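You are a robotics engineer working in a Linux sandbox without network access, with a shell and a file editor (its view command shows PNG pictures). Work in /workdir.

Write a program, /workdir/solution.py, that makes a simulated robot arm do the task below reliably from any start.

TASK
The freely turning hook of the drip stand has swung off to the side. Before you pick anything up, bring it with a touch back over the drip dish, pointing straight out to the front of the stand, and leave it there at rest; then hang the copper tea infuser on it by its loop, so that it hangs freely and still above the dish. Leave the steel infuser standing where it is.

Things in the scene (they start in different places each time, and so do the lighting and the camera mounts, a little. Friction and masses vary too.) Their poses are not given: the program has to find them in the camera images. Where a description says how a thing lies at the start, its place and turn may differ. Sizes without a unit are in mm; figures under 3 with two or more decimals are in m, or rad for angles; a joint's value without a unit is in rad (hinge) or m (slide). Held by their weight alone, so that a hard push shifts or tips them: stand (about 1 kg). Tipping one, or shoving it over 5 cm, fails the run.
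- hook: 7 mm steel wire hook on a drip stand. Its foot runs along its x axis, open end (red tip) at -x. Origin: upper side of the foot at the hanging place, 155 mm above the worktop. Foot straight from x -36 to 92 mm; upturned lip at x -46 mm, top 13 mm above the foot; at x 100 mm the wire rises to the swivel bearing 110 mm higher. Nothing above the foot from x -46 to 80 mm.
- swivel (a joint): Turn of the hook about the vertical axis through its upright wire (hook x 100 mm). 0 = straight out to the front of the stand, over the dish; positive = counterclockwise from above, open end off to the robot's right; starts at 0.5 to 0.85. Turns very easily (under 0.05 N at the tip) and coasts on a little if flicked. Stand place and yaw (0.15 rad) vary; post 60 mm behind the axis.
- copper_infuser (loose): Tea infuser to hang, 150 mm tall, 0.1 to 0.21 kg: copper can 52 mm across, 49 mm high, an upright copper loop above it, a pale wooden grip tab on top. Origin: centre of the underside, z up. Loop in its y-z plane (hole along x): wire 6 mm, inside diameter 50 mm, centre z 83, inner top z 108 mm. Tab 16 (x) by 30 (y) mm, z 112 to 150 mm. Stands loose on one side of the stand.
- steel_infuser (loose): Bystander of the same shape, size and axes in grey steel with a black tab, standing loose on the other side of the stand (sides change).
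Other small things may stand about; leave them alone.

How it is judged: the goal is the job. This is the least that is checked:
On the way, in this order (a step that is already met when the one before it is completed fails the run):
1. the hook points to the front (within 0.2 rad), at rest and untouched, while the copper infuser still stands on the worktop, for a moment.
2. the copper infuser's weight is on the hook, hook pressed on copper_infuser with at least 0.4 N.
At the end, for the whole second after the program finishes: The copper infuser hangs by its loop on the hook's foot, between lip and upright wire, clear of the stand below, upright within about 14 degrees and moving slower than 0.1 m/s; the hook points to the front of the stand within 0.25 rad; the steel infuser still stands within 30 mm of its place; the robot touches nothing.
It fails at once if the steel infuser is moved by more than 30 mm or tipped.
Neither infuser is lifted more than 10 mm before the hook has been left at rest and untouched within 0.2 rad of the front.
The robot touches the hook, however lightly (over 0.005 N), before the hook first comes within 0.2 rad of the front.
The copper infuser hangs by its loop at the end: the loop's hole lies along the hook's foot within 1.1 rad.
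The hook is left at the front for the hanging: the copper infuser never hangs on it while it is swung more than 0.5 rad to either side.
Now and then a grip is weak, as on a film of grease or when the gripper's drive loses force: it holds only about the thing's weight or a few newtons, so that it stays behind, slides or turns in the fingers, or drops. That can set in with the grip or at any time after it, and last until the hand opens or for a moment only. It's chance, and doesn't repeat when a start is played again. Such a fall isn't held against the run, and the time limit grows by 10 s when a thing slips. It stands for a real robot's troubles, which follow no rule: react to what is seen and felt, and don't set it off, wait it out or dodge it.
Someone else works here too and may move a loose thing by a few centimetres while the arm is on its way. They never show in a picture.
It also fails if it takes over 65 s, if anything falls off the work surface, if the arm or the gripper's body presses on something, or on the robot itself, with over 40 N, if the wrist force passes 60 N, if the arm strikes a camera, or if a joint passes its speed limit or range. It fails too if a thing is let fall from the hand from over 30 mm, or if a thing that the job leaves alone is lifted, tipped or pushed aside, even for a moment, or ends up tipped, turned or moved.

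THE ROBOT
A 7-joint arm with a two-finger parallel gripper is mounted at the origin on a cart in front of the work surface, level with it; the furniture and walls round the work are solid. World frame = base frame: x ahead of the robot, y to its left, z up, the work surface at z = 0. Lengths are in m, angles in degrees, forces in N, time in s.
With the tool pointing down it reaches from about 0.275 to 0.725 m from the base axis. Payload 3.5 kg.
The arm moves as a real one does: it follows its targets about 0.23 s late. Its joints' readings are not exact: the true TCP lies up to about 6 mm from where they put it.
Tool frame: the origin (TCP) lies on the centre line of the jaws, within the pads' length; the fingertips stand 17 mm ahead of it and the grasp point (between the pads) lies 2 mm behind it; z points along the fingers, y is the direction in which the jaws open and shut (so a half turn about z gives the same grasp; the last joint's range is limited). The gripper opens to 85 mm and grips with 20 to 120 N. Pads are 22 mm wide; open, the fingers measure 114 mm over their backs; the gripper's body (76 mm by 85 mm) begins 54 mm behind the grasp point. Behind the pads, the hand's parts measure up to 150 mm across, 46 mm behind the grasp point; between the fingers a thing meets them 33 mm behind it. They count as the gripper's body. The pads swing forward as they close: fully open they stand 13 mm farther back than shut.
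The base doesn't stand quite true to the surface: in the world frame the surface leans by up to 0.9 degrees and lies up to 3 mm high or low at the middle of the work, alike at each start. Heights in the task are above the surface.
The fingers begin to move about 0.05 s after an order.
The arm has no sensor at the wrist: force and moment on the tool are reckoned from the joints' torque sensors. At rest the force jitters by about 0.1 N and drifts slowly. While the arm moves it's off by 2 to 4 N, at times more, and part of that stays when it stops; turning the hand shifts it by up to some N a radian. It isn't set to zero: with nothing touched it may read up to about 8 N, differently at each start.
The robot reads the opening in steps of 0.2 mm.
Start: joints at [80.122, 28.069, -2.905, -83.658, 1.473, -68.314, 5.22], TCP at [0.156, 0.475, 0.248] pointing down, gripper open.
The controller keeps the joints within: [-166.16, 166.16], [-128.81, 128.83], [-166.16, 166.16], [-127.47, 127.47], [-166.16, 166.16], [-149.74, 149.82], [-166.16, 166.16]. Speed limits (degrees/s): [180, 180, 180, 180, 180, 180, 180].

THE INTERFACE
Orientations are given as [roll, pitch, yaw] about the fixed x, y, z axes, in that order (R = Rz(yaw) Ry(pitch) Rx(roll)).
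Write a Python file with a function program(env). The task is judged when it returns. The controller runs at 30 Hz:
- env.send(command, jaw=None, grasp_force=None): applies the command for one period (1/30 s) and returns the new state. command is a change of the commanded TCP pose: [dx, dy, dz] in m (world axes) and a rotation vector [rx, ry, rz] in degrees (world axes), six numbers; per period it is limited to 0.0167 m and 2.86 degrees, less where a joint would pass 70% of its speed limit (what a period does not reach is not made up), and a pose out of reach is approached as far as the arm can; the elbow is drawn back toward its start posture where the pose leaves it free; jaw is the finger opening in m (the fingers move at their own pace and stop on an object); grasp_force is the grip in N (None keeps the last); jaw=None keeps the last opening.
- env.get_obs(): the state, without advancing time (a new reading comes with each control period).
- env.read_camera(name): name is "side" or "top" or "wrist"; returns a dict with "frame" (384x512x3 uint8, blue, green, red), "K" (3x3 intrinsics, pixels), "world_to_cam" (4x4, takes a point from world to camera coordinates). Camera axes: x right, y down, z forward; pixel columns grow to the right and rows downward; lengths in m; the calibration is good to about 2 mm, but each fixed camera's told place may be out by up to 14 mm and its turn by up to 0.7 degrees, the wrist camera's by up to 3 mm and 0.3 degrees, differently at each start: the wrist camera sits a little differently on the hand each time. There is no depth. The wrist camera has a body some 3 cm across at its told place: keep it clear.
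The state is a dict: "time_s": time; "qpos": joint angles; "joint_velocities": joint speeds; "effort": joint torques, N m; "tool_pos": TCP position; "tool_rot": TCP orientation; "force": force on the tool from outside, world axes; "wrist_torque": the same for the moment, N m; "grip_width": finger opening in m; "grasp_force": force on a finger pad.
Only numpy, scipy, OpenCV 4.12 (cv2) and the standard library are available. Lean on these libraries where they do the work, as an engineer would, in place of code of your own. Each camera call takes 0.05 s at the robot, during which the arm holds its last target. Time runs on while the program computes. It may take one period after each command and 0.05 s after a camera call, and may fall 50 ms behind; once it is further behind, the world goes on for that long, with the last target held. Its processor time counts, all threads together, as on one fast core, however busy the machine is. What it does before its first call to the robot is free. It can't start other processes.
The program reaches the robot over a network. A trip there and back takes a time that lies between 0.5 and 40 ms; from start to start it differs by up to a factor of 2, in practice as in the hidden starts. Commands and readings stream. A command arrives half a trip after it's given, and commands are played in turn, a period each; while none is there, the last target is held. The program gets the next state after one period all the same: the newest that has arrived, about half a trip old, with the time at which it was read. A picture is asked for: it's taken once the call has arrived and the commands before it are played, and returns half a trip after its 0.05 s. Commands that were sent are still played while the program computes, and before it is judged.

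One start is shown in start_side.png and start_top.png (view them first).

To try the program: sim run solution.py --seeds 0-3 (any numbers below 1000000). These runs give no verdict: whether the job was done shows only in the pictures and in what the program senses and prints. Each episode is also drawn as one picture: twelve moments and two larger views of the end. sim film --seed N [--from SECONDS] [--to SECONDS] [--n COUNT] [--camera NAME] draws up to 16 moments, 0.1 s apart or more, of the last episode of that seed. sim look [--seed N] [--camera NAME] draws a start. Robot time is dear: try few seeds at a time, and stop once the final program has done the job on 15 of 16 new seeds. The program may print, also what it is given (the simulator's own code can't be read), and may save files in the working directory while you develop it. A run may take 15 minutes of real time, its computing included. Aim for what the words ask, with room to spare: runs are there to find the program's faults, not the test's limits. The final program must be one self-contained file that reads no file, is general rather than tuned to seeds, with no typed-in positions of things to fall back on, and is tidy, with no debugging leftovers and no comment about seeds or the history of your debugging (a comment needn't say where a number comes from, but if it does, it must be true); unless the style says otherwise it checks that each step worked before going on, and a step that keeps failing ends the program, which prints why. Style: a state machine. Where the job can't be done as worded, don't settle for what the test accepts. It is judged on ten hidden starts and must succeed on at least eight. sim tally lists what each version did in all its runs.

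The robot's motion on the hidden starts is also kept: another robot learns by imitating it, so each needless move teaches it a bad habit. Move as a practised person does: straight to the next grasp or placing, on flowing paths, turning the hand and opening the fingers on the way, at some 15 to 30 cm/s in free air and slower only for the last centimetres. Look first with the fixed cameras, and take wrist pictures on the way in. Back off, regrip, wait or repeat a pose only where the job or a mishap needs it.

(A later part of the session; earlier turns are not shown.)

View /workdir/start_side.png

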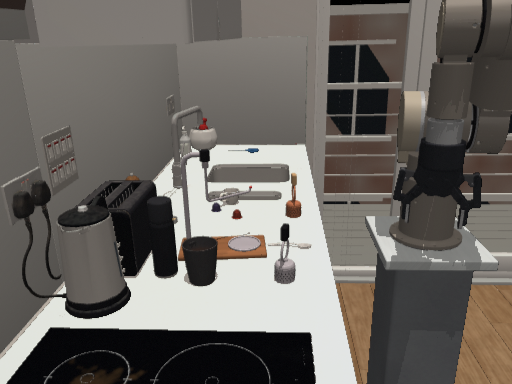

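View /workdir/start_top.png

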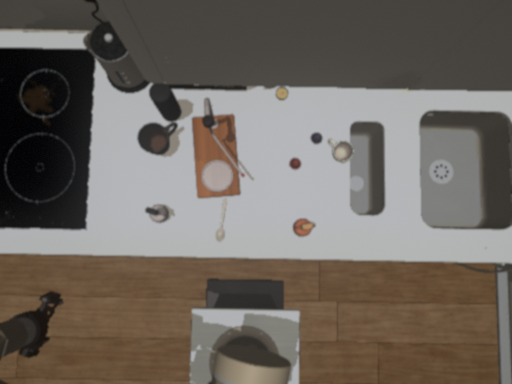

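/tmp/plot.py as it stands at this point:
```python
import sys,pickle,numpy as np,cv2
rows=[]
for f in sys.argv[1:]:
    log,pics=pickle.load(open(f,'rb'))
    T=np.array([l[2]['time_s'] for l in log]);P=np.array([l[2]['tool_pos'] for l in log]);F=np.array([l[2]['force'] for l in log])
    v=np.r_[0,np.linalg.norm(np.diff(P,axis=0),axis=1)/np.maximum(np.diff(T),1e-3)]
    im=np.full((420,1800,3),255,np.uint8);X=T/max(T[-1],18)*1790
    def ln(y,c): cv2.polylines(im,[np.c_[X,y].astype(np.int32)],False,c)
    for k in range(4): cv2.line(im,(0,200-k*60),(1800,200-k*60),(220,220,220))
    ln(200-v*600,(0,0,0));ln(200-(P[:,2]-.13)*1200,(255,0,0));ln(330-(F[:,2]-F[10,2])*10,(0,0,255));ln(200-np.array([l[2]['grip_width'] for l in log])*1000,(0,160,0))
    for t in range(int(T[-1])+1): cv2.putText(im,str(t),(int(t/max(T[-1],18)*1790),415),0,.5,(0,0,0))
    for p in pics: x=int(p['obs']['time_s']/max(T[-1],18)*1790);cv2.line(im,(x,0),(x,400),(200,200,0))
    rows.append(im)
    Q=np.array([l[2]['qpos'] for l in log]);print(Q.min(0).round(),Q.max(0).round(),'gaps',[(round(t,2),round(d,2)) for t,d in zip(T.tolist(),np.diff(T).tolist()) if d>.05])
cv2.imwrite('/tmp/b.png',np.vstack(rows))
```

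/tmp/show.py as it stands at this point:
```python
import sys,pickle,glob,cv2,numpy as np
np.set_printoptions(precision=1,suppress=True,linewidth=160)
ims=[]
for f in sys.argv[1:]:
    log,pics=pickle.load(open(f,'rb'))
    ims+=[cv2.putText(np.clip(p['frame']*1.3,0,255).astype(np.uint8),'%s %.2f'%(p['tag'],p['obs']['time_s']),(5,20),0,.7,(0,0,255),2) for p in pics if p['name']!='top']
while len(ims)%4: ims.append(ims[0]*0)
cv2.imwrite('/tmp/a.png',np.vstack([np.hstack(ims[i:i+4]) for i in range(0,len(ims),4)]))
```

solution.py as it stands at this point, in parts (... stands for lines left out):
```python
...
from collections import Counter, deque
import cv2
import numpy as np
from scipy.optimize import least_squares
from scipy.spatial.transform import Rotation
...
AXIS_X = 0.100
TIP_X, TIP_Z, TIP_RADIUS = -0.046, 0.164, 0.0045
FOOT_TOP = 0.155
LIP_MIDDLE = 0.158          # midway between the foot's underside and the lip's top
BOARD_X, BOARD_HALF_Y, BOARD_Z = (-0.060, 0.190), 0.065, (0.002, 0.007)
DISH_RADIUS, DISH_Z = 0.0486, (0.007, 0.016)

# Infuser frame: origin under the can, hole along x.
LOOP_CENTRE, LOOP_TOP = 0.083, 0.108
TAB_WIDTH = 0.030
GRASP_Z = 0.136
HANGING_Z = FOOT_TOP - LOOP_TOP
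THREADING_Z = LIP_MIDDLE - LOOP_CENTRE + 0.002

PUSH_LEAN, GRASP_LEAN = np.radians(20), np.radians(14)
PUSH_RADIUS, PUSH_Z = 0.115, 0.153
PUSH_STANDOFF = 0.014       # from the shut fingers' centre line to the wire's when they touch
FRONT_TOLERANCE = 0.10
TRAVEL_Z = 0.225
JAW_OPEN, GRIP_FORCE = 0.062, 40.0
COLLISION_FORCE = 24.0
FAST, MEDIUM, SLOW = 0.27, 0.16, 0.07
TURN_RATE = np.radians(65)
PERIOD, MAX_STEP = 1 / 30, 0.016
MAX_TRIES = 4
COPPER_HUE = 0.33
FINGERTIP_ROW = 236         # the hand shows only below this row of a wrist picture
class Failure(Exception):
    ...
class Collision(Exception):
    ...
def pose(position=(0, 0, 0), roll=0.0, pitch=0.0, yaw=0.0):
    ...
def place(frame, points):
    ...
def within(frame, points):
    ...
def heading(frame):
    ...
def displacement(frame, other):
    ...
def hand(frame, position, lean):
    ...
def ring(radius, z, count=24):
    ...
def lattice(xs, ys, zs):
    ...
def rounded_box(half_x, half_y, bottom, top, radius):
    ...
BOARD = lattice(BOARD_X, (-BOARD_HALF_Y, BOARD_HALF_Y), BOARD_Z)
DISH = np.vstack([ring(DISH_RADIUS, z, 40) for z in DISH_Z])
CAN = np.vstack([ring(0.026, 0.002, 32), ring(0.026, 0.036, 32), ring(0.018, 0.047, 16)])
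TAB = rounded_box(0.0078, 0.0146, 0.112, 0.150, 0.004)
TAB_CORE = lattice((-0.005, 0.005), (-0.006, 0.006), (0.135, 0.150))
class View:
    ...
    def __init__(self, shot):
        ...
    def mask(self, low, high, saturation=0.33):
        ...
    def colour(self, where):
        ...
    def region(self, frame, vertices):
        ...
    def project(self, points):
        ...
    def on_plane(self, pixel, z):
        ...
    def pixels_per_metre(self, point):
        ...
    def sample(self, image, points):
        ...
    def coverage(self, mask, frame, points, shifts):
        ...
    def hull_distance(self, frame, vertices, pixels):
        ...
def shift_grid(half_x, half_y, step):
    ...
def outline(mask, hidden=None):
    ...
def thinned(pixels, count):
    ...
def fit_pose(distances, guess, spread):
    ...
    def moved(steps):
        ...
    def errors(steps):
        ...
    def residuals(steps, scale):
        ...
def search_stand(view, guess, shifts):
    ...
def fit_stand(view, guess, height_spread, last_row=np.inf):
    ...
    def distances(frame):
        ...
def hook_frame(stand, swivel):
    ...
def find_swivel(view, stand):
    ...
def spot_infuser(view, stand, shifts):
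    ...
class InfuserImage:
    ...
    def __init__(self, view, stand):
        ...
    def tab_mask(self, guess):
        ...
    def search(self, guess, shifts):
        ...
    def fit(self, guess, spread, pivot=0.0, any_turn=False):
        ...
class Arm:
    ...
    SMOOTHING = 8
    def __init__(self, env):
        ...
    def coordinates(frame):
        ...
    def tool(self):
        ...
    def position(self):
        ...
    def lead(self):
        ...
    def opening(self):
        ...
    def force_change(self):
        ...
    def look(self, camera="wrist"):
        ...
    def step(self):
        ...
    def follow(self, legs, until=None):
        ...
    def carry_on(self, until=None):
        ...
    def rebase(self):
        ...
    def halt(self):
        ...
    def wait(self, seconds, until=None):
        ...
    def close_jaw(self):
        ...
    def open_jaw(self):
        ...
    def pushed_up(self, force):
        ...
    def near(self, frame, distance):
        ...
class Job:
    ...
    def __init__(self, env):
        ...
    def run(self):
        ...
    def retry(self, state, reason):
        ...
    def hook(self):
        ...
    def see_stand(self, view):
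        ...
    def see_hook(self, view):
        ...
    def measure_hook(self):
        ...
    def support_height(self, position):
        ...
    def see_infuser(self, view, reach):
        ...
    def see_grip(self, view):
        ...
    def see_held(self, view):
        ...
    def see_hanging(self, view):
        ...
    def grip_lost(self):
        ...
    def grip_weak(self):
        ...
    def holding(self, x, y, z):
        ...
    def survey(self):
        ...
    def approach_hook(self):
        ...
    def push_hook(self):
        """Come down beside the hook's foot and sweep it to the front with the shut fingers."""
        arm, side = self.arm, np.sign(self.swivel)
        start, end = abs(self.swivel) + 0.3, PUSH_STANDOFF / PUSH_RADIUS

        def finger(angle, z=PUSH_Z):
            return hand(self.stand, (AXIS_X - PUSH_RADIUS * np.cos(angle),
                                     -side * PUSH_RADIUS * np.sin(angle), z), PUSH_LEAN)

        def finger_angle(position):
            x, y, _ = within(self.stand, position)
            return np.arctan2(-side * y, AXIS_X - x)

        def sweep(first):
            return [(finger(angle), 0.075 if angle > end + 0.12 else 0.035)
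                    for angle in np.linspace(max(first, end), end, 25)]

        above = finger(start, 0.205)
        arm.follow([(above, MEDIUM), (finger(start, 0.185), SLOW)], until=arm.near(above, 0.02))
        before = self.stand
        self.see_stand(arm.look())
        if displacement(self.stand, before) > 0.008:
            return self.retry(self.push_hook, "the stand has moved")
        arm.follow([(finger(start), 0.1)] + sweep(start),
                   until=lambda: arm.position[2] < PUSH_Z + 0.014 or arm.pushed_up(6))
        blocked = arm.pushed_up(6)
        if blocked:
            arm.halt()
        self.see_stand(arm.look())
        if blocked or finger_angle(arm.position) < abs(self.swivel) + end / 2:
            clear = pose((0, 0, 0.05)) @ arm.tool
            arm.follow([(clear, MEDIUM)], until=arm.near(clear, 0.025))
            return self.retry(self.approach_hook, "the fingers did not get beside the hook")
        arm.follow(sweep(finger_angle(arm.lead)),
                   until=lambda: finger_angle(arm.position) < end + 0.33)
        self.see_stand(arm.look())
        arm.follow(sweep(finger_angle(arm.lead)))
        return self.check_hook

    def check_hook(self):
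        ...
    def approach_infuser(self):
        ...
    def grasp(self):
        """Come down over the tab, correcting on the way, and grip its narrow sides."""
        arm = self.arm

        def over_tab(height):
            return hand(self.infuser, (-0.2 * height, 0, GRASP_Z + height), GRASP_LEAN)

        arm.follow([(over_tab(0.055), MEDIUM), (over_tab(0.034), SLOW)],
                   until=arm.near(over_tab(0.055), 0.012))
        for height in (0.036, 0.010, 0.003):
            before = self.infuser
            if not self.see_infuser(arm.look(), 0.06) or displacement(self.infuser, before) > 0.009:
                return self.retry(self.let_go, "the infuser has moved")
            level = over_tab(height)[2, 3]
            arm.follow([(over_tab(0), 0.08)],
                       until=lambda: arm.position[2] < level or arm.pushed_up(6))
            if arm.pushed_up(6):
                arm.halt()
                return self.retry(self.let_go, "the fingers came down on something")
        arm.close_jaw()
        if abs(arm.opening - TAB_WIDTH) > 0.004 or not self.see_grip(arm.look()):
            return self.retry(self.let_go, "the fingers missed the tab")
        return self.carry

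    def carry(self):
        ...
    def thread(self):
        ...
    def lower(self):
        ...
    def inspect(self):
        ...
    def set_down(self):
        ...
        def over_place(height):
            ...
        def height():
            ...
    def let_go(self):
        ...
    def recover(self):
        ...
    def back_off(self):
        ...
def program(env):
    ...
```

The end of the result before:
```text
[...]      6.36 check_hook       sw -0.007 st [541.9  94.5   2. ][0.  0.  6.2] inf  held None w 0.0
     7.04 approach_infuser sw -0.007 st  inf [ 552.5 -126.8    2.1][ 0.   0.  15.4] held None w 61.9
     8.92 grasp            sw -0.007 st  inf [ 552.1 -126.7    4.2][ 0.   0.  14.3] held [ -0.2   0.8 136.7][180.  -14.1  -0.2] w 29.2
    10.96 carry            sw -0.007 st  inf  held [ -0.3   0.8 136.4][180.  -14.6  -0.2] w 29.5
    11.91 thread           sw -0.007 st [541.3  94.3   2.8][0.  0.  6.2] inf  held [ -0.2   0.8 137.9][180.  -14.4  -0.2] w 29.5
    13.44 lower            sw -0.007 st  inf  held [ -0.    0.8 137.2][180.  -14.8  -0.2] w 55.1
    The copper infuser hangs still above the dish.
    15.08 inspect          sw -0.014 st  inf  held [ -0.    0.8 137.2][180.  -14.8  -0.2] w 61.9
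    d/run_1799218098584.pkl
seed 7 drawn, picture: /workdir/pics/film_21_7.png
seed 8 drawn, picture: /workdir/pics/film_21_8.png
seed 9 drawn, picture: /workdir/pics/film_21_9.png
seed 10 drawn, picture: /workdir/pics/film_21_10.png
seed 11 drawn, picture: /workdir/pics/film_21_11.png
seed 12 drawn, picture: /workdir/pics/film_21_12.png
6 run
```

```bash
cd /workdir; python3 /tmp/plot.py d/run_1799217991543.pkl d/run_1799218002638.pkl d/run_1799218113509.pkl d/run_1799218098584.pkl | cut -c1-120; python3 - <<'E'
import pickle,numpy as np
np.set_printoptions(precision=1,suppress=True)
log,pics=pickle.load(open('d/run_1799217991543.pkl','rb'))
for c,j,o,t in log:
    if 8.7<o['time_s']<9.7: print(round(o['time_s'],2),t,o['tool_pos']*1000,o['force'],round(o['grip_width']*1000,1),round(o['grasp_force'],1))
log,pics=pickle.load(open('d/run_1799218098584.pkl','rb'))
print([round(o['grasp_force']) for c,j,o,t in log if t in('carry','thread','lower')])
E
```

View /tmp/b.png

View /workdir/pics/film_21_11.png

```text
[   1.   15.  -28. -110.    2.  -68.  -15.] [ 80.  36.  -3. -84.  16. -27.  32.] gaps [(2.48, 0.08), (3.47, 0.09), (4.16
[ -22.   14.  -26. -111.    2.  -68.  -43.] [ 80.  38.  -3. -84.  20. -28.   5.] gaps [(2.48, 0.08), (3.63, 0.08), (4.32
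[ -19.   11.  -34. -117.    2.  -68.  -62.] [ 80.  32.  -3. -84.  22. -23.  11.] gaps [(2.48, 0.09), (3.57, 0.08), (4.22
[  -9.   18.  -26. -108.    2.  -68.  -35.] [ 80.  36.  -3. -84.  14. -26.  11.] gaps [(2.08, 0.08), (3.07, 0.09), (3.76
8.72 grasp [480.3 110.6 142.6] [-0.1 -7.5  1.1] 61.9 0.0
8.75 grasp [480.6 110.5 141.4] [-0.4 -7.4  1.1] 61.9 0.0
8.78 grasp [480.8 110.5 140.5] [-0.2 -7.5  1.4] 61.9 0.0
8.82 grasp [481.  110.4 140. ] [-0.5 -7.1  0.6] 61.9 0.0
8.85 grasp [481.3 110.4 139.6] [-0.3 -7.   0.5] 61.9 0.0
8.88 grasp [481.6 110.5 139.4] [-0.2 -7.3  0.4] 60.6 0.0
8.92 grasp [481.8 110.6 139.3] [-0.1 -7.1  0.3] 56.1 0.0
8.95 grasp [482.  110.6 139.3] [-0.1 -7.   0.6] 51.3 0.0
8.98 grasp [482.  110.6 139.1] [-0.2 -6.9  0.7] 46.3 0.0
9.02 grasp [481.8 110.7 138.8] [-0.5 -6.6  0.9] 41.3 0.0
9.05 grasp [481.6 111.  138.5] [-0.2 -6.5  0.4] 36.4 0.0
9.08 grasp [481.5 111.1 138.2] [-0.6 -7.1  0.9] 31.2 0.0
9.12 grasp [481.8 111.  138.3] [-0.2 -6.6 -0.2] 29.4 39.5
9.15 grasp [482.  110.9 138.3] [-0.9 -6.8  4.9] 29.4 40.2
9.18 grasp [482.2 110.9 138.3] [-1.7 -7.   8.7] 29.4 40.7
9.22 grasp [482.2 110.8 138.2] [-2.6 -6.8 10.7] 29.4 41.0
9.3 carry [482.5 110.8 138.2] [-4.3 -6.4 16.3] 29.4 41.7
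9.33 carry [482.6 110.8 138.2] [-4.8 -6.3 18.3] 29.4 41.9
9.37 carry [482.6 110.8 138.2] [-5.2 -6.2 19.7] 29.4 42.2
9.4 carry [482.7 110.7 138.2] [-5.5 -6.  20.2] 29.4 42.2
9.43 carry [482.7 110.8 138.2] [-5.2 -6.1 17.5] 29.4 42.0
9.47 carry [482.5 110.8 138.3] [-3.4 -6.1 10.2] 29.4 41.1
9.5 carry [482.  110.9 138.3] [-0.9 -5.3  0.8] 29.4 39.7
9.53 carry [481.1 110.8 138.5] [-0.9 -5.6 -1.9] 29.4 39.6
9.57 carry [480.  110.2 139.3] [-0.9 -5.5 -2.5] 29.4 39.6
9.6 carry [479.2 109.6 140.9] [-0.7 -5.3 -1.6] 29.4 39.6
9.63 carry [479.  109.6 143.3] [-0.8 -7.1 -2. ] 29.4 39.6
9.67 carry [479.2 110.1 146.4] [-0.7 -7.9 -1.9] 29.4 39.5
[41, 42, 42, 41, 36, 30, 29, 28, 28, 28, 27, 27, 27, 27, 27, 27, 27, 27, 27, 27, 27, 27, 27, 27, 27, 26, 26, 26, 26, 26, 26, 26, 26, 26, 26, 26, 26, 26, 26, 27, 27, 27, 27, 27, 27, 26, 27, 27, 28, 28, 28, 28, 28, 28, 28, 28, 28, 28, 28, 28, 28, 28, 28, 28, 28, 28, 28, 28, 28, 28, 28, 28, 28, 28, 28, 28, 28, 28, 28, 28, 28, 28, 28, 28, 28, 28, 28, 28, 28, 28, 28, 28, 28, 28, 28, 28, 28, 28, 28, 28, 28, 28, 28, 28, 28, 28, 28, 28, 28, 28, 28, 28, 28, 28, 28, 28, 28, 28, 28, 28, 28, 29, 0, 0, 0, 0, 0, 0]
```

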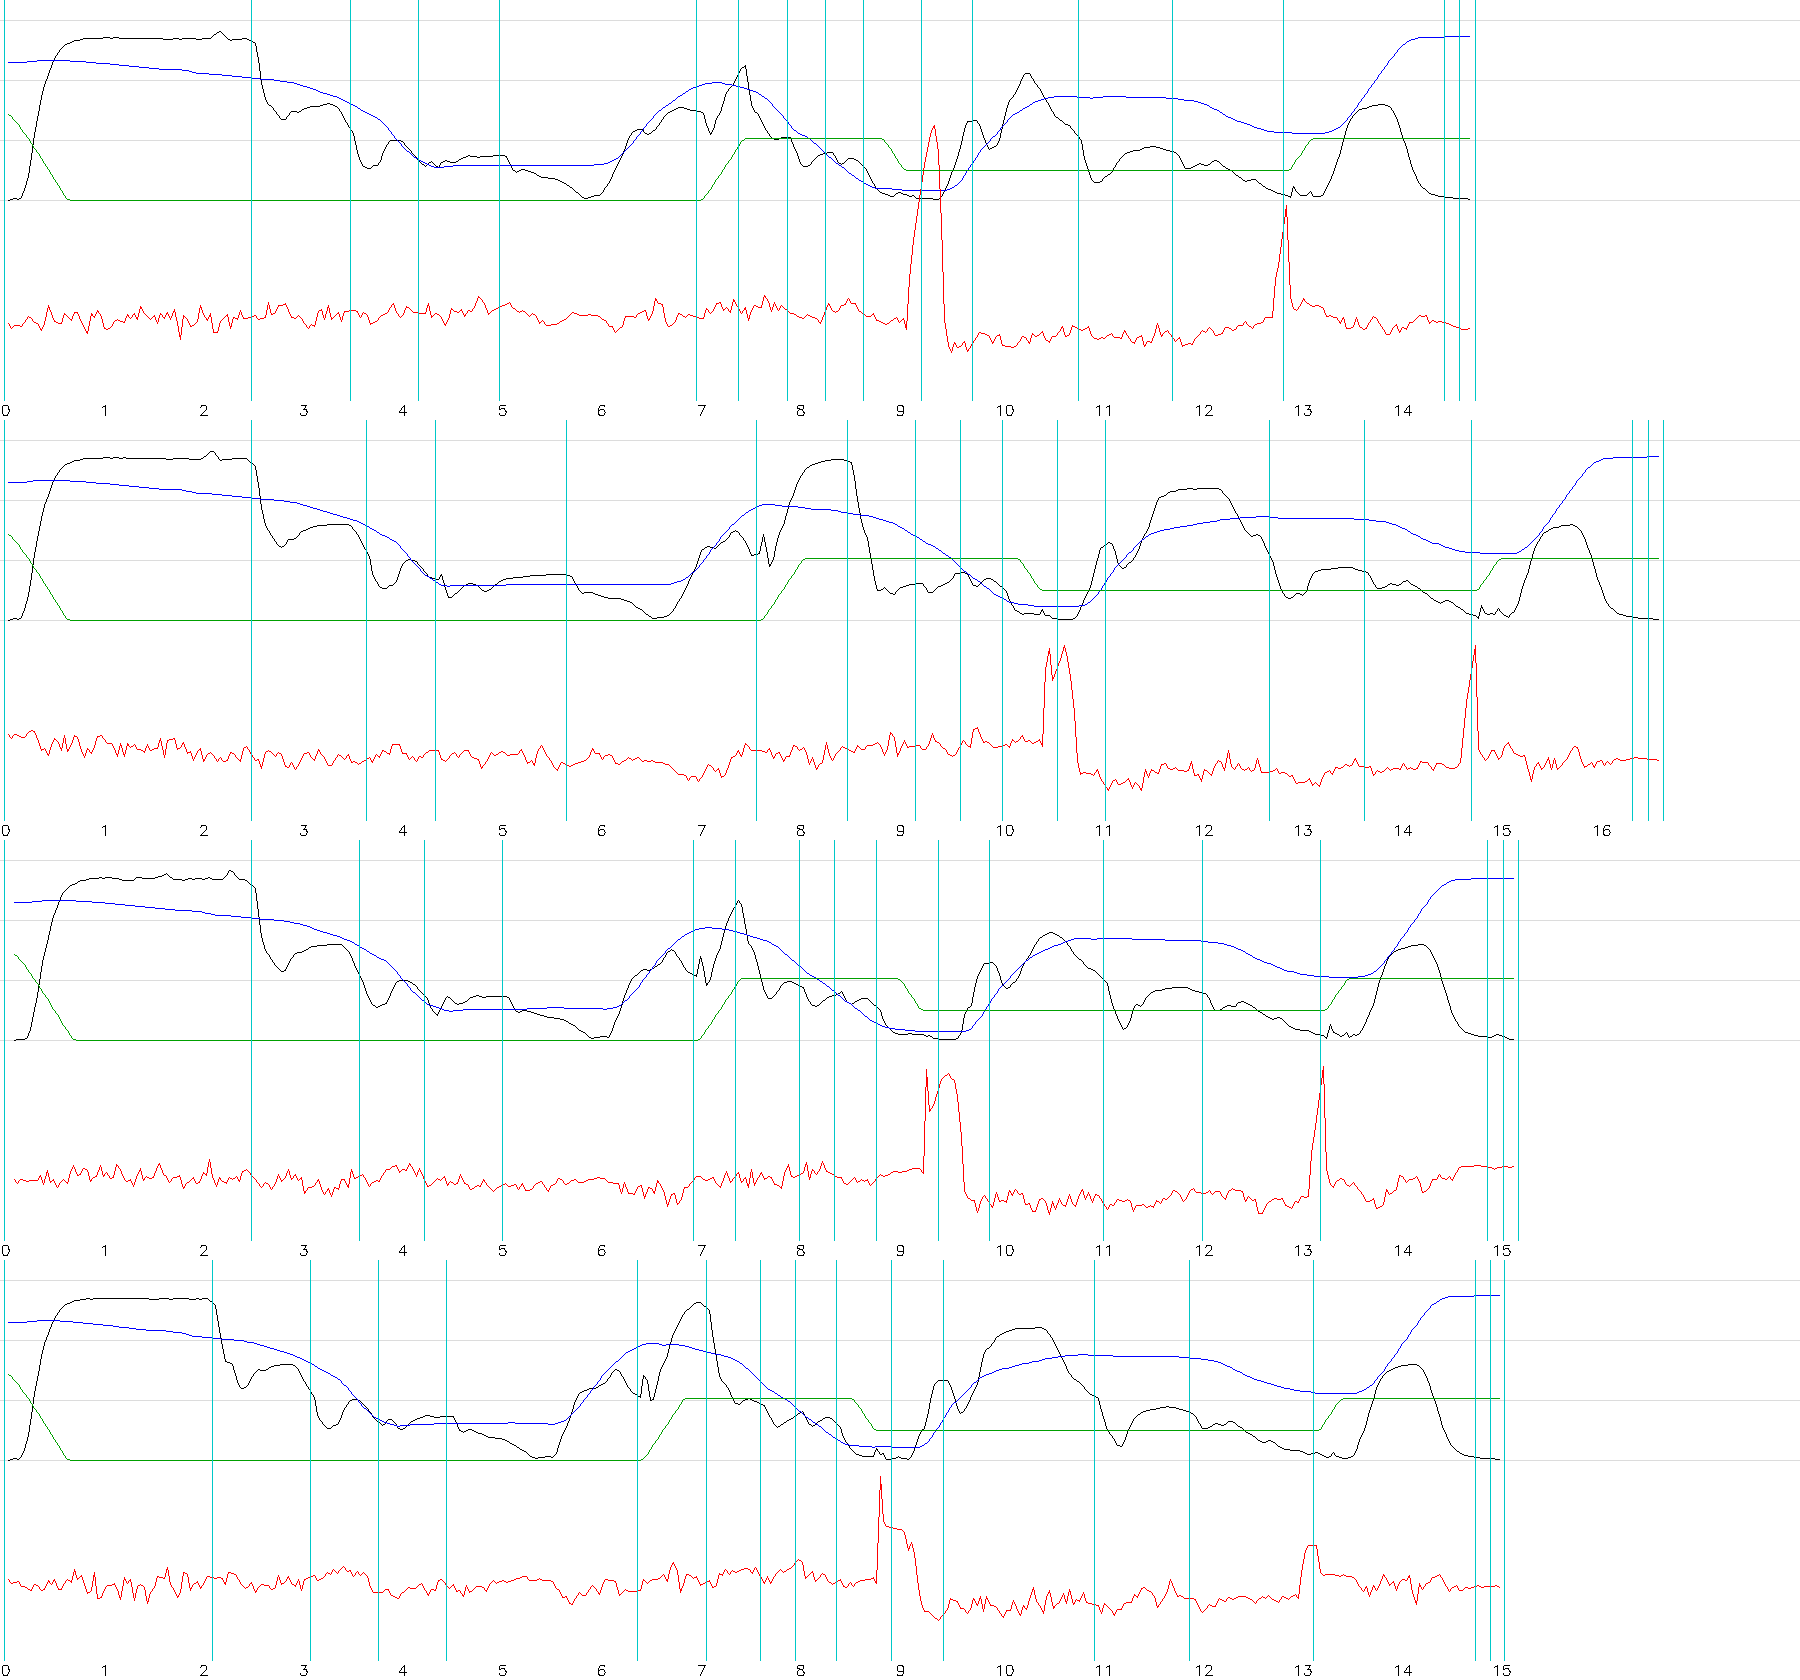

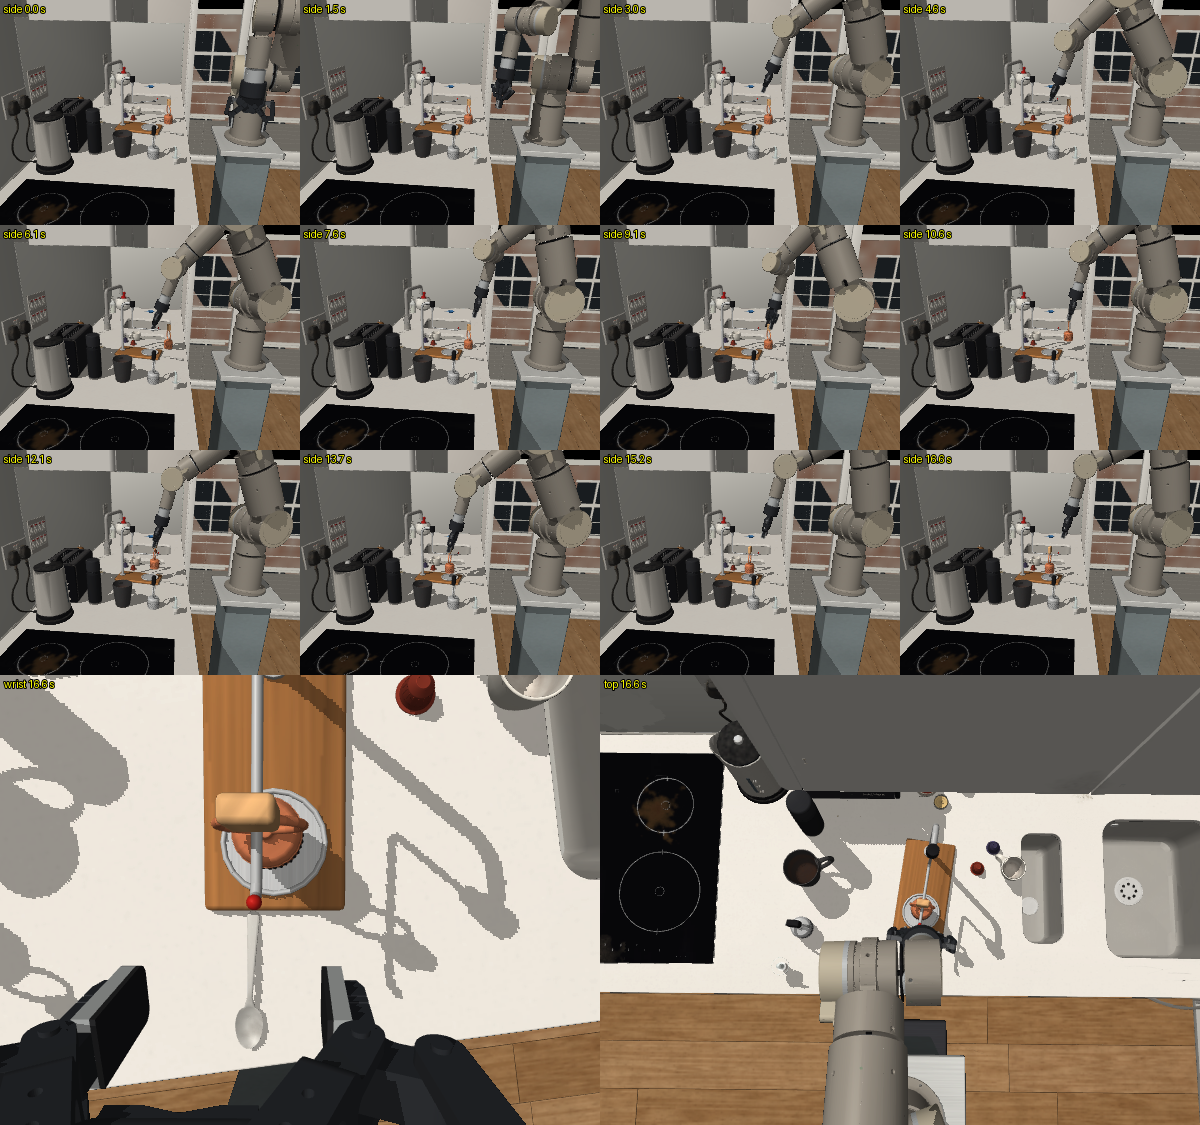

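```bash
cd /workdir; python3 - <<'E'
s=open('solution.py').read()
def rep(a,b):
    global s
    assert a in s,a
    s=s.replace(a,b)
rep("        arm.close_jaw()\n","        arm.halt()\n        arm.close_jaw()\n")
rep("(0.036, 0.010, 0.003)","(0.036, 0.010, 0.002)")
rep("GRASP_Z = 0.136","GRASP_Z = 0.135")
open('solution.py','w').write(s)
E
cat > inj_tail.py <<'E'

_send=_Rec.send
def _inj(s,c,jaw=None,grasp_force=None):
    st=s.__dict__.setdefault('st',dict(n=0,done=False)); j=s.job; fake=False
    if not st['done'] and j.held is not None and s.tag in('carry','thread','lower'):
        P=j.arm.tool@j.held; rise=P[2,3]-j.infuser[2,3]; x,y,_=within(j.hook,P[:3,3])
        if MODE=='grease':
            if rise<.031: jaw=.0315; fake=True
            else: st['done']=True
        trig=dict(grease=False,carry=s.tag=='carry' and displacement(P,j.infuser)>.06,hook=x>-.028 and abs(y)<.01,front=s.tag=='thread')[MODE]
        if trig or st['n']:
            st['n']+=1; jaw=.034; fake=True
            if st['n']>5: st['done']=True
    elif not st['done'] and MODE=='grease' and s.tag=='set_down' and jaw==0: jaw=.0315
    elif s.tag=='let_go': st['done']=True
    o=_send(s,c,jaw,grasp_force)
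    return dict(o,grasp_force=40.) if fake else o
_Rec.send=_inj
E
mv d/run_* old/; for m in grease:13 carry:14 hook:15; do (cat solution.py dbg_tail.py inj_tail.py; echo "MODE='${m%:*}'") > inj.py; sim run inj.py --seeds ${m#*:} | cut -c1-170; done
```

```text
seed 13: ran (20.32 s, 0.05 s of it while the program computed)
  peaks (forces smoothed over 0.04 s; joint_speed as a share of its limit): {'wrist_N': 14.43, 'joint_speed': 0.51}; upsets: ['stand was moved 32 mm at 2.0 s']
  printed:
     0.00 survey           sw None st  inf [ 504. -164.    0.][0. 0. 0.] held None w 85.3
     2.25 approach_hook    sw 0.514 st [415.4 -61.7   1.8][ 0.   0.  -4.4] inf  held None w 0.0
     5.56 push_hook        sw 0.514 st [414.6 -63.3   1.5][ 0.   0.  -4.5] inf  held None w 0.0
     6.56 check_hook       sw -0.0 st [415.5 -62.8   1.8][ 0.   0.  -4.5] inf  held None w 0.0
     7.28 approach_infuser sw -0.0 st  inf [ 494.2 -174.1    1.3][ 0.  0. 45.] held None w 61.9
     9.68 grasp            sw -0.0 st  inf [ 495.1 -173.4    3. ][ 0.   0.  45.5] held [  1.    1.6 136.3][180.  -14.3  -0.4] w 29.4
    the infuser slid in the fingers: trying again
    10.17 carry            sw -0.0 st  inf  held [  0.    1.6 150.4][180.  -14.3  -0.4] w 31.5
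    10.17 set_down         sw -0.0 st  inf  held [  0.    1.6 150.4][180.  -14.3  -0.4] w 31.5
    10.92 let_go           sw -0.0 st  inf  held [  0.    1.6 150.4][180.  -14.3  -0.4] w 61.9
    10.92 approach_infuser sw -0.0 st  inf [ 495.4 -173.1    2.7][ 0.   0.  45.2] held [  0.    1.6 150.4][180.  -14.3  -0.4] w 61.9
    12.72 grasp            sw -0.0 st  inf [ 495.2 -173.2    3.1][ 0.  0. 44.] held [  1.1   1.9 136. ][-179.9  -14.2   -0.5] w 29.4
    14.76 carry            sw -0.0 st  inf  held [  1.    1.9 135.7][-179.9  -14.3   -0.5] w 29.4
    15.71 thread           sw -0.001 st [414.8 -62.5   2.8][ 0.   0.  -4.5] inf  held [  1.2   1.9 135.5][-179.9  -14.4   -0.5] w 29.4
    17.25 lower            sw -0.001 st  inf  held [  1.3   1.9 136.5][-179.9  -14.5   -0.5] w 54.9
    The copper infuser hangs still above the dish.
    18.92 inspect          sw 0.002 st  inf  held [  1.3   1.9 136.5][-179.9  -14.5   -0.5] w 61.9
    d/run_1799218368082.pkl
seed 13 drawn, picture: /workdir/pics/film_22_13.png
1 run
seed 14: ran (15.59 s)
  peaks (forces smoothed over 0.04 s; joint_speed as a share of its limit): {'wrist_N': 2.78, 'joint_speed': 0.32}
  printed:
     0.00 survey           sw None st  inf [432. 300.   0.][0. 0. 0.] held None w 85.3
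     1.92 approach_hook    sw 0.724 st [438.9  74.4  -0.9][0. 0. 6.] inf  held None w 0.0
     5.76 push_hook        sw 0.724 st [439.3  73.3  -1.2][0.  0.  5.8] inf  held None w 0.0
     6.86 check_hook       sw -0.014 st [439.4  74.4  -0.5][0.  0.  5.9] inf  held None w 0.0
     7.64 approach_infuser sw -0.014 st  inf [441.9 290.   -2.8][  0.    0.  -13.1] held None w 61.9
     9.61 grasp            sw -0.014 st  inf [441.  289.5  -2.8][  0.    0.  -13.3] held [  0.9  -0.5 136.4][180.  -13.8  -0.5] w 29.4
    11.18 carry            sw -0.014 st  inf  held [  1.   -0.5 136.6][180.  -13.8  -0.5] w 18.3
    the infuser dropped out of the fingers: trying again
    11.18 recover          sw -0.014 st  inf  held [  1.   -0.5 136.6][180.  -13.8  -0.5] w 18.3
    no standing copper infuser is to be seen: trying again
    12.50 approach_infuser sw -0.014 st  inf [367.8 165.6  -0.5][0.  0.  0.2] held [  1.   -0.5 136.6][180.  -13.8  -0.5] w 61.9
    no standing copper infuser is to be seen: trying again
    13.07 approach_infuser sw -0.014 st  inf [367.8 165.6  -0.5][0.  0.  0.2] held [  1.   -0.5 136.6][180.  -13.8  -0.5] w 61.9
    no standing copper infuser is to be seen: trying again
    13.67 approach_infuser sw -0.014 st  inf [367.8 165.6  -0.5][0.  0.  0.2] held [  1.   -0.5 136.6][180.  -13.8  -0.5] w 61.9
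    Giving up: no standing copper infuser is to be seen
    d/run_1799218514049.pkl
seed 14 drawn, picture: /workdir/pics/film_23_14.png
1 run
seed 15: ran (24.33 s, 0.06 s of it while the program computed)
  peaks (forces smoothed over 0.04 s; joint_speed as a share of its limit): {'wrist_N': 16.02, 'joint_speed': 0.47}
  printed:
     0.00 survey           sw None st  inf [ 544. -148.    0.][0. 0. 0.] held None w 85.3
     2.05 approach_hook    sw 0.705 st [485.   51.2  -2.9][ 0.   0.  -8.6] inf  held None w 0.0
     5.79 push_hook        sw 0.705 st [484.   54.9   1.4][ 0.   0.  -8.2] inf  held None w 0.0
     6.79 check_hook       sw -0.047 st [483.2  54.3   1.8][ 0.   0.  -8.1] inf  held None w 0.0
     7.64 approach_infuser sw -0.047 st  inf [ 547.5 -158.7   -0.9][ 0.   0.  16.4] held None w 61.9
     9.65 grasp            sw -0.047 st  inf [ 543.4 -155.8    1.4][ 0.   0.  17.7] held [ -0.6  -1.3 136.2][-179.9  -14.7   -0.4] w 29.4
    11.93 carry            sw -0.047 st  inf  held [ -0.7  -1.3 136.1][-179.9  -14.8   -0.4] w 29.2
    12.91 thread           sw -0.045 st [484.3  56.1   1.7][ 0.   0.  -8.2] inf  held [ -0.   -1.3 140.9][-179.9  -15.9   -0.4] w 29.2
    13.68 lower            sw -0.045 st  inf  held [  6.6  -1.3 166.3][-179.9  -18.8   -0.4] w 54.8
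    the infuser is not on the hook: trying again
    15.57 inspect          sw -0.09 st  inf  held [  6.6  -1.3 166.3][-179.9  -18.8   -0.4] w 61.9
    no standing copper infuser is to be seen: trying again
    16.60 approach_infuser sw -0.09 st  inf [438.1  62.   13.1][ 0.   0.  -8.2] held [  6.6  -1.3 166.3][-179.9  -18.8   -0.4] w 61.9
    16.60 approach_infuser sw -0.09 st  inf [472.5  71.8  16.6][ 0.   0.  -9.4] held [  6.6  -1.3 166.3][-179.9  -18.8   -0.4] w 61.9
    the infuser has moved: trying again
    17.63 grasp            sw -0.09 st  inf [472.5  71.8  16.6][ 0.   0.  -9.4] held [  6.6  -1.3 166.3][-179.9  -18.8   -0.4] w 61.9
    17.63 let_go           sw -0.09 st  inf  held [  6.6  -1.3 166.3][-179.9  -18.8   -0.4] w 61.9
    19.07 approach_infuser sw -0.09 st  inf [466.5  71.3  16.9][ 0.   0.  -8.8] held [  6.6  -1.3 166.3][-179.9  -18.8   -0.4] w 61.9
    the infuser has moved: trying again
    19.93 grasp            sw -0.09 st  inf [466.5  71.3  16.9][ 0.   0.  -8.8] held [  6.6  -1.3 166.3][-179.9  -18.8   -0.4] w 61.9
    19.93 let_go           sw -0.09 st  inf  held [  6.6  -1.3 166.3][-179.9  -18.8   -0.4] w 61.9
    19.93 approach_infuser sw -0.09 st  inf [463.2  69.9  17.7][ 0.   0.  -9.6] held [  6.6  -1.3 166.3][-179.9  -18.8   -0.4] w 61.9
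    the infuser has moved: trying again
    19.93 grasp            sw -0.09 st  inf [463.2  69.9  17.7][ 0.   0.  -9.6] held [  6.6  -1.3 166.3][-179.9  -18.8   -0.4] w 61.9
    19.93 let_go           sw -0.09 st  inf  held [  6.6  -1.3 166.3][-179.9  -18.8   -0.4] w 61.9
    no standing copper infuser is to be seen: trying again
    21.50 approach_infuser sw -0.09 st  inf [463.2  69.9  13.1][ 0.   0.  -9.6] held [  6.6  -1.3 166.3][-179.9  -18.8   -0.4] w 61.9
    22.07 approach_infuser sw -0.09 st  inf [468.7  71.1  17.1][ 0.   0.  -9.7] held [  6.6  -1.3 166.3][-179.9  -18.8   -0.4] w 61.9
    Giving up: the infuser has moved
    d/run_1799218831022.pkl
seed 15 drawn, picture: /workdir/pics/film_24_15.png
1 run
```

```bash
cd /workdir; sim film --seed 14 --from 10.6 --to 12.4 --n 12 --camera side; sim film --seed 15 --from 12.6 --to 16.4 --n 16 --camera wrist; python3 - <<'E'
import pickle,cv2,numpy as np
ims=[]
for f,a in(('d/run_1799218514049.pkl',11),('d/run_1799218831022.pkl',12.8)):
    log,pics=pickle.load(open(f,'rb'))
    ims+=[cv2.putText(p['frame'].copy(),'%s %.2f'%(p['tag'],p['obs']['time_s']),(5,20),0,.7,(0,0,255),2) for p in pics if p['obs']['time_s']>a][:(2 if a==11 else 6)]
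cv2.imwrite('/tmp/a.png',np.vstack([np.hstack(ims[:4]),np.hstack(ims[4:])]))
E
```

View /tmp/a.png

View /workdir/pics/film_24_15.png

```text
picture: /workdir/pics/part_0_14.png
picture: /workdir/pics/part_1_15.png
```

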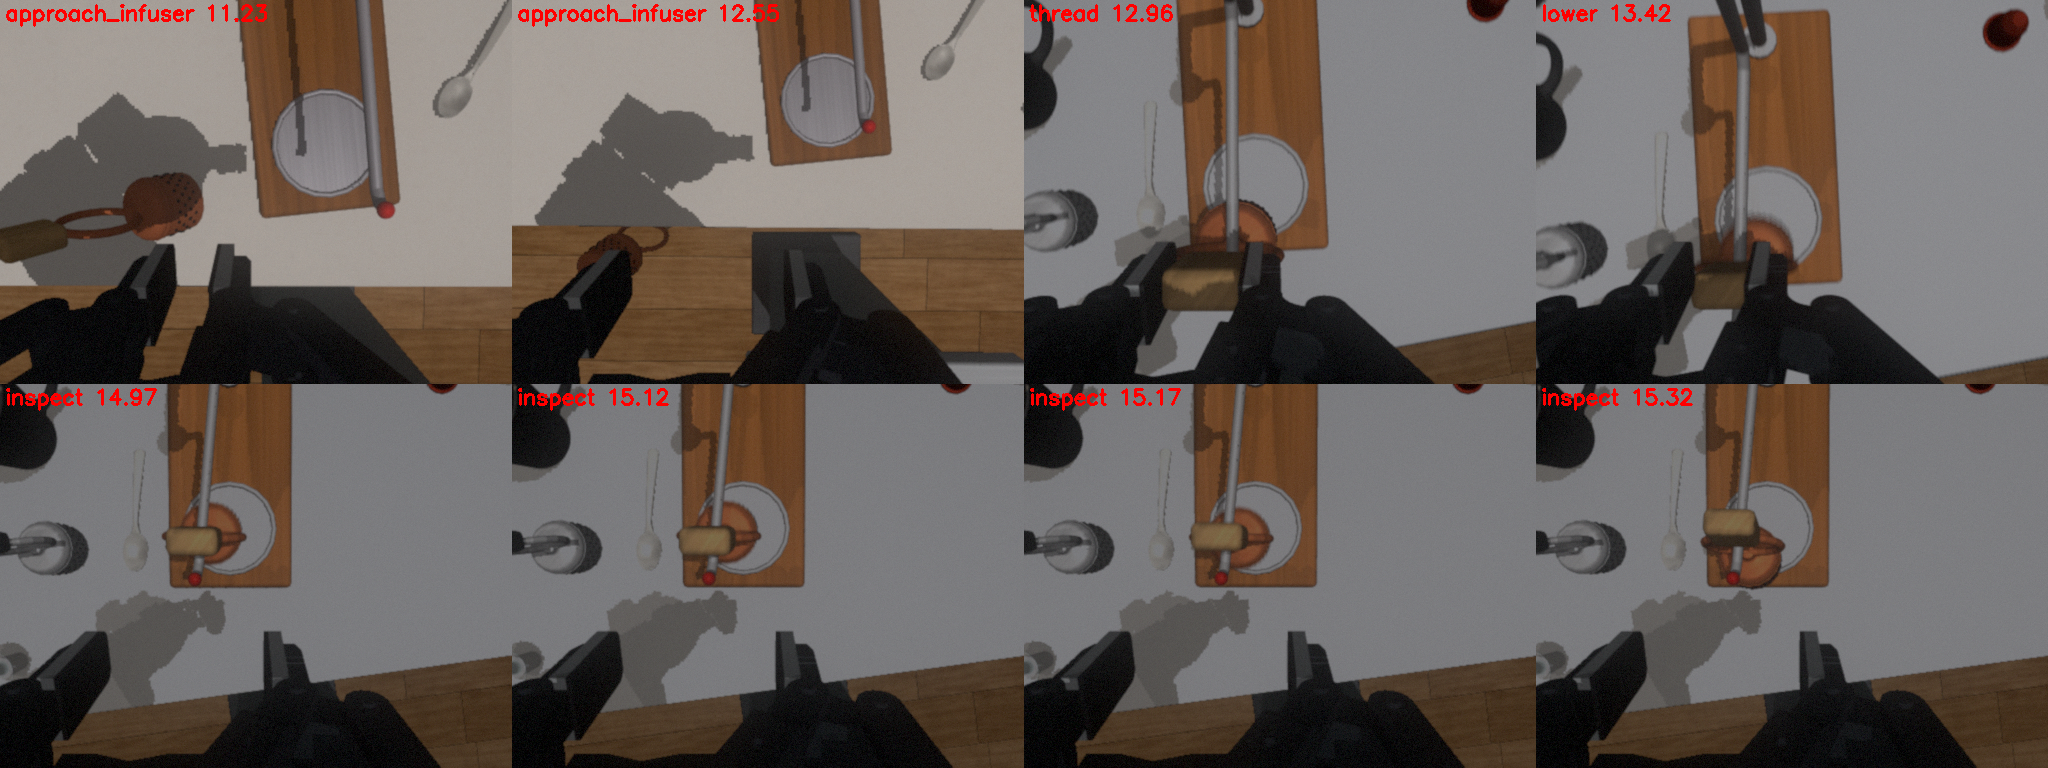

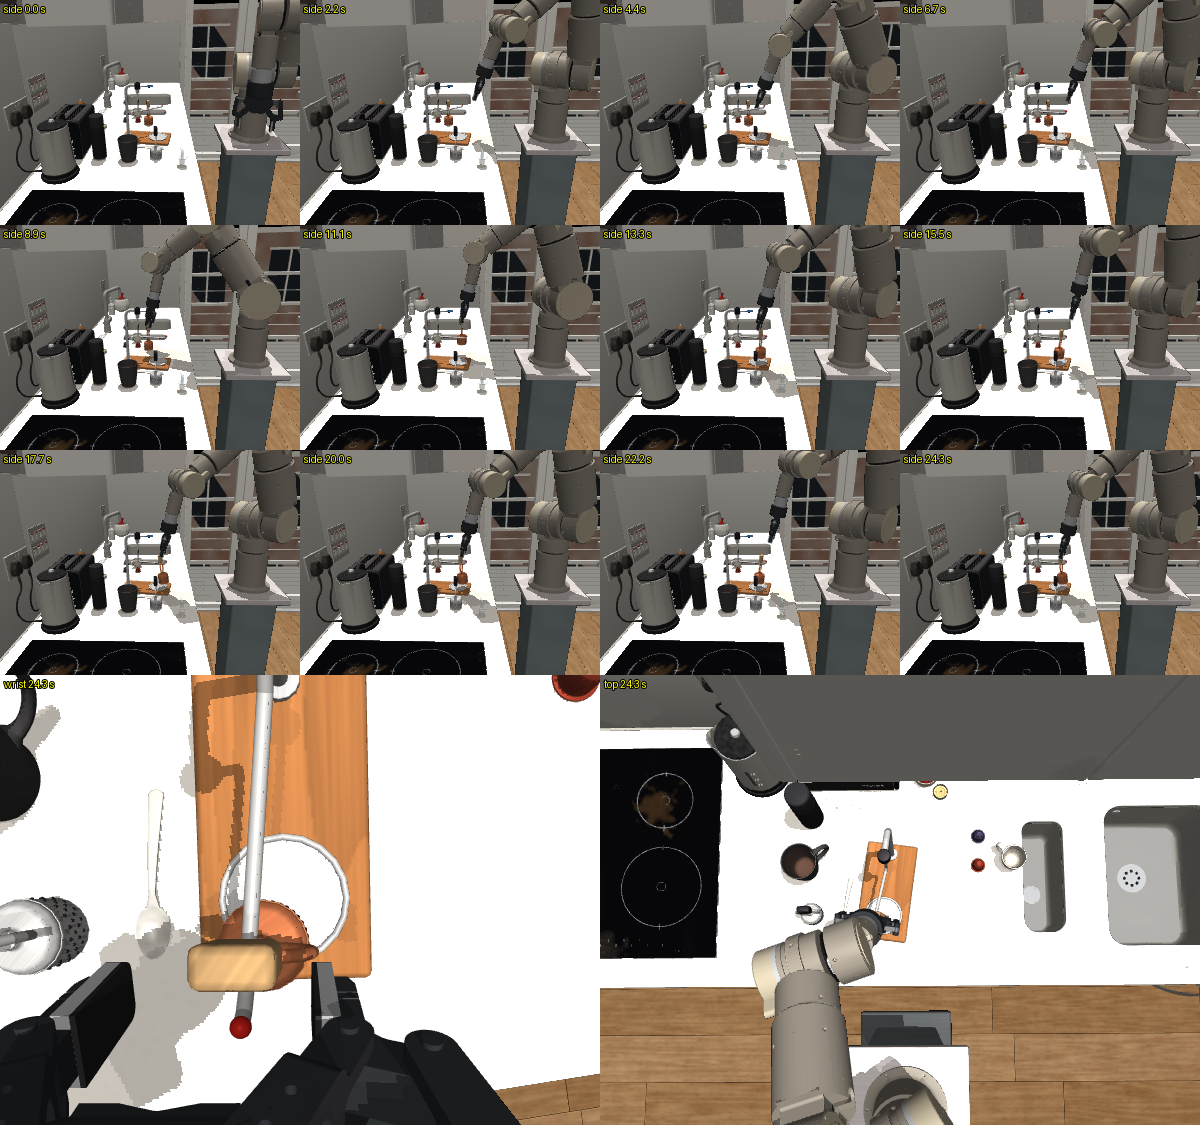

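View /workdir/pics/part_0_14.png

```bash
cd /workdir; python3 - <<'E'
import pickle,numpy as np
np.set_printoptions(precision=1,suppress=True)
log,pics=pickle.load(open('d/run_1799218514049.pkl','rb'))
for c,j,o,t in log:
    if 10.5<o['time_s']<11.4: print(round(o['time_s'],2),t,j,o['tool_pos']*1000,o['force'],round(o['grip_width']*1000,1),round(o['grasp_force'],1))
E
sim film --seed 14 --from 10.6 --to 11.7 --n 12 --camera wrist
```

View /workdir/pics/part_2_14.png

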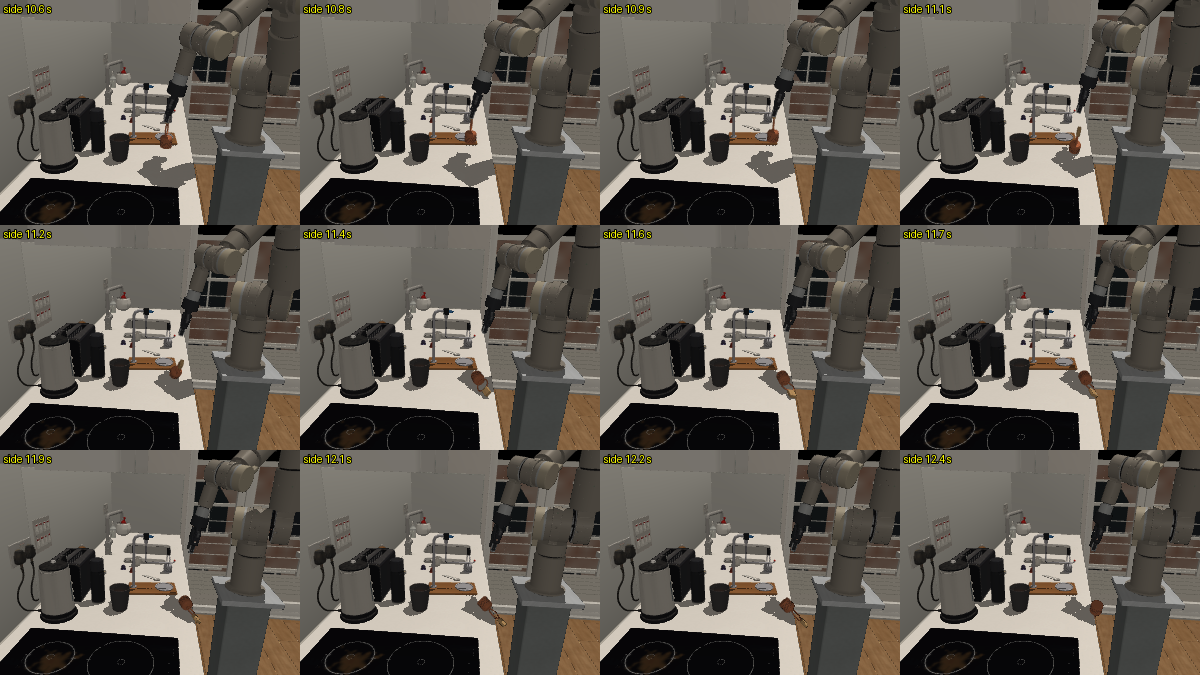

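```text
10.52 carry 0.0 [435.6 282.6 189.5] [ 3.4  3.8 -2.2] 29.4 40.6
10.55 carry 0.0 [432.9 278.4 191.2] [ 2.8  3.5 -2.6] 29.4 40.6
10.58 carry 0.0 [430.2 273.5 192.8] [ 3.6  3.5 -3.2] 29.4 40.6
10.62 carry 0.0 [427.6 268.3 194.4] [ 3.6  3.8 -3.4] 29.4 40.6
10.65 carry 0.0 [424.7 262.8 195.9] [ 3.3  4.5 -3. ] 29.4 40.6
10.68 carry 0.0 [421.5 257.1 197.2] [ 2.6  4.  -3.5] 29.4 40.6
10.72 carry 0.0 [418.3 251.2 198.3] [ 3.6  4.  -4.1] 29.4 40.6
10.75 carry 0.0 [414.9 245.2 199.4] [ 2.3  3.8 -3.3] 29.4 40.6
10.78 carry 0.0 [411.4 239.1 200.4] [ 1.9  4.4 -4.3] 29.4 40.6
10.82 carry 0.0 [408.  233.  201.4] [ 2.6  3.4 -3.9] 29.4 40.6
10.85 carry 0.034 [404.4 226.9 202.3] [ 4.4  3.8 -2.8] 29.4 40.6
10.88 carry 0.034 [400.8 220.8 203.2] [ 3.7  5.  -0.5] 30.7 0.0
10.92 carry 0.034 [397.3 214.8 204.1] [ 4.2  4.4 -0. ] 33.7 0.0
10.95 carry 0.034 [393.7 208.8 205.1] [ 4.6  4.5 -0.6] 34.0 0.0
10.98 carry 0.034 [390.  202.6 205.9] [ 3.   4.2 -1.5] 34.0 0.0
11.02 carry 0.034 [386.4 196.3 206.7] [ 3.2  3.9 -2.2] 34.0 0.0
11.05 carry 0.0 [382.8 190.  207.5] [ 2.4  4.9 -1.7] 34.0 0.0
11.08 carry 0.0 [379.2 183.7 208.2] [ 2.8  2.3 -1.4] 32.5 0.0
11.12 carry 0.0 [375.6 177.3 209. ] [ 2.4  3.5 -1.5] 28.1 0.0
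11.15 carry 0.0 [371.9 171.  209.7] [ 1.5  3.  -1.5] 23.2 0.0
11.18 carry 0.0 [368.3 164.6 210.5] [ 2.   3.2 -1.7] 18.3 0.0
11.27 approach_infuser 0.062 [359.6 148.9 212.3] [ 3.2  3.3 -1.4] 5.6 0.0
11.3 approach_infuser 0.062 [356.6 143.  212.9] [ 2.7  1.8 -1.2] 4.6 0.0
11.33 approach_infuser 0.062 [354.  137.9 213.4] [ 2.6  2.  -1.9] 9.1 0.0
11.37 approach_infuser 0.062 [351.8 133.8 213.8] [ 3.   2.9 -1.8] 14.1 0.0
picture: /workdir/pics/part_2_14.png
```

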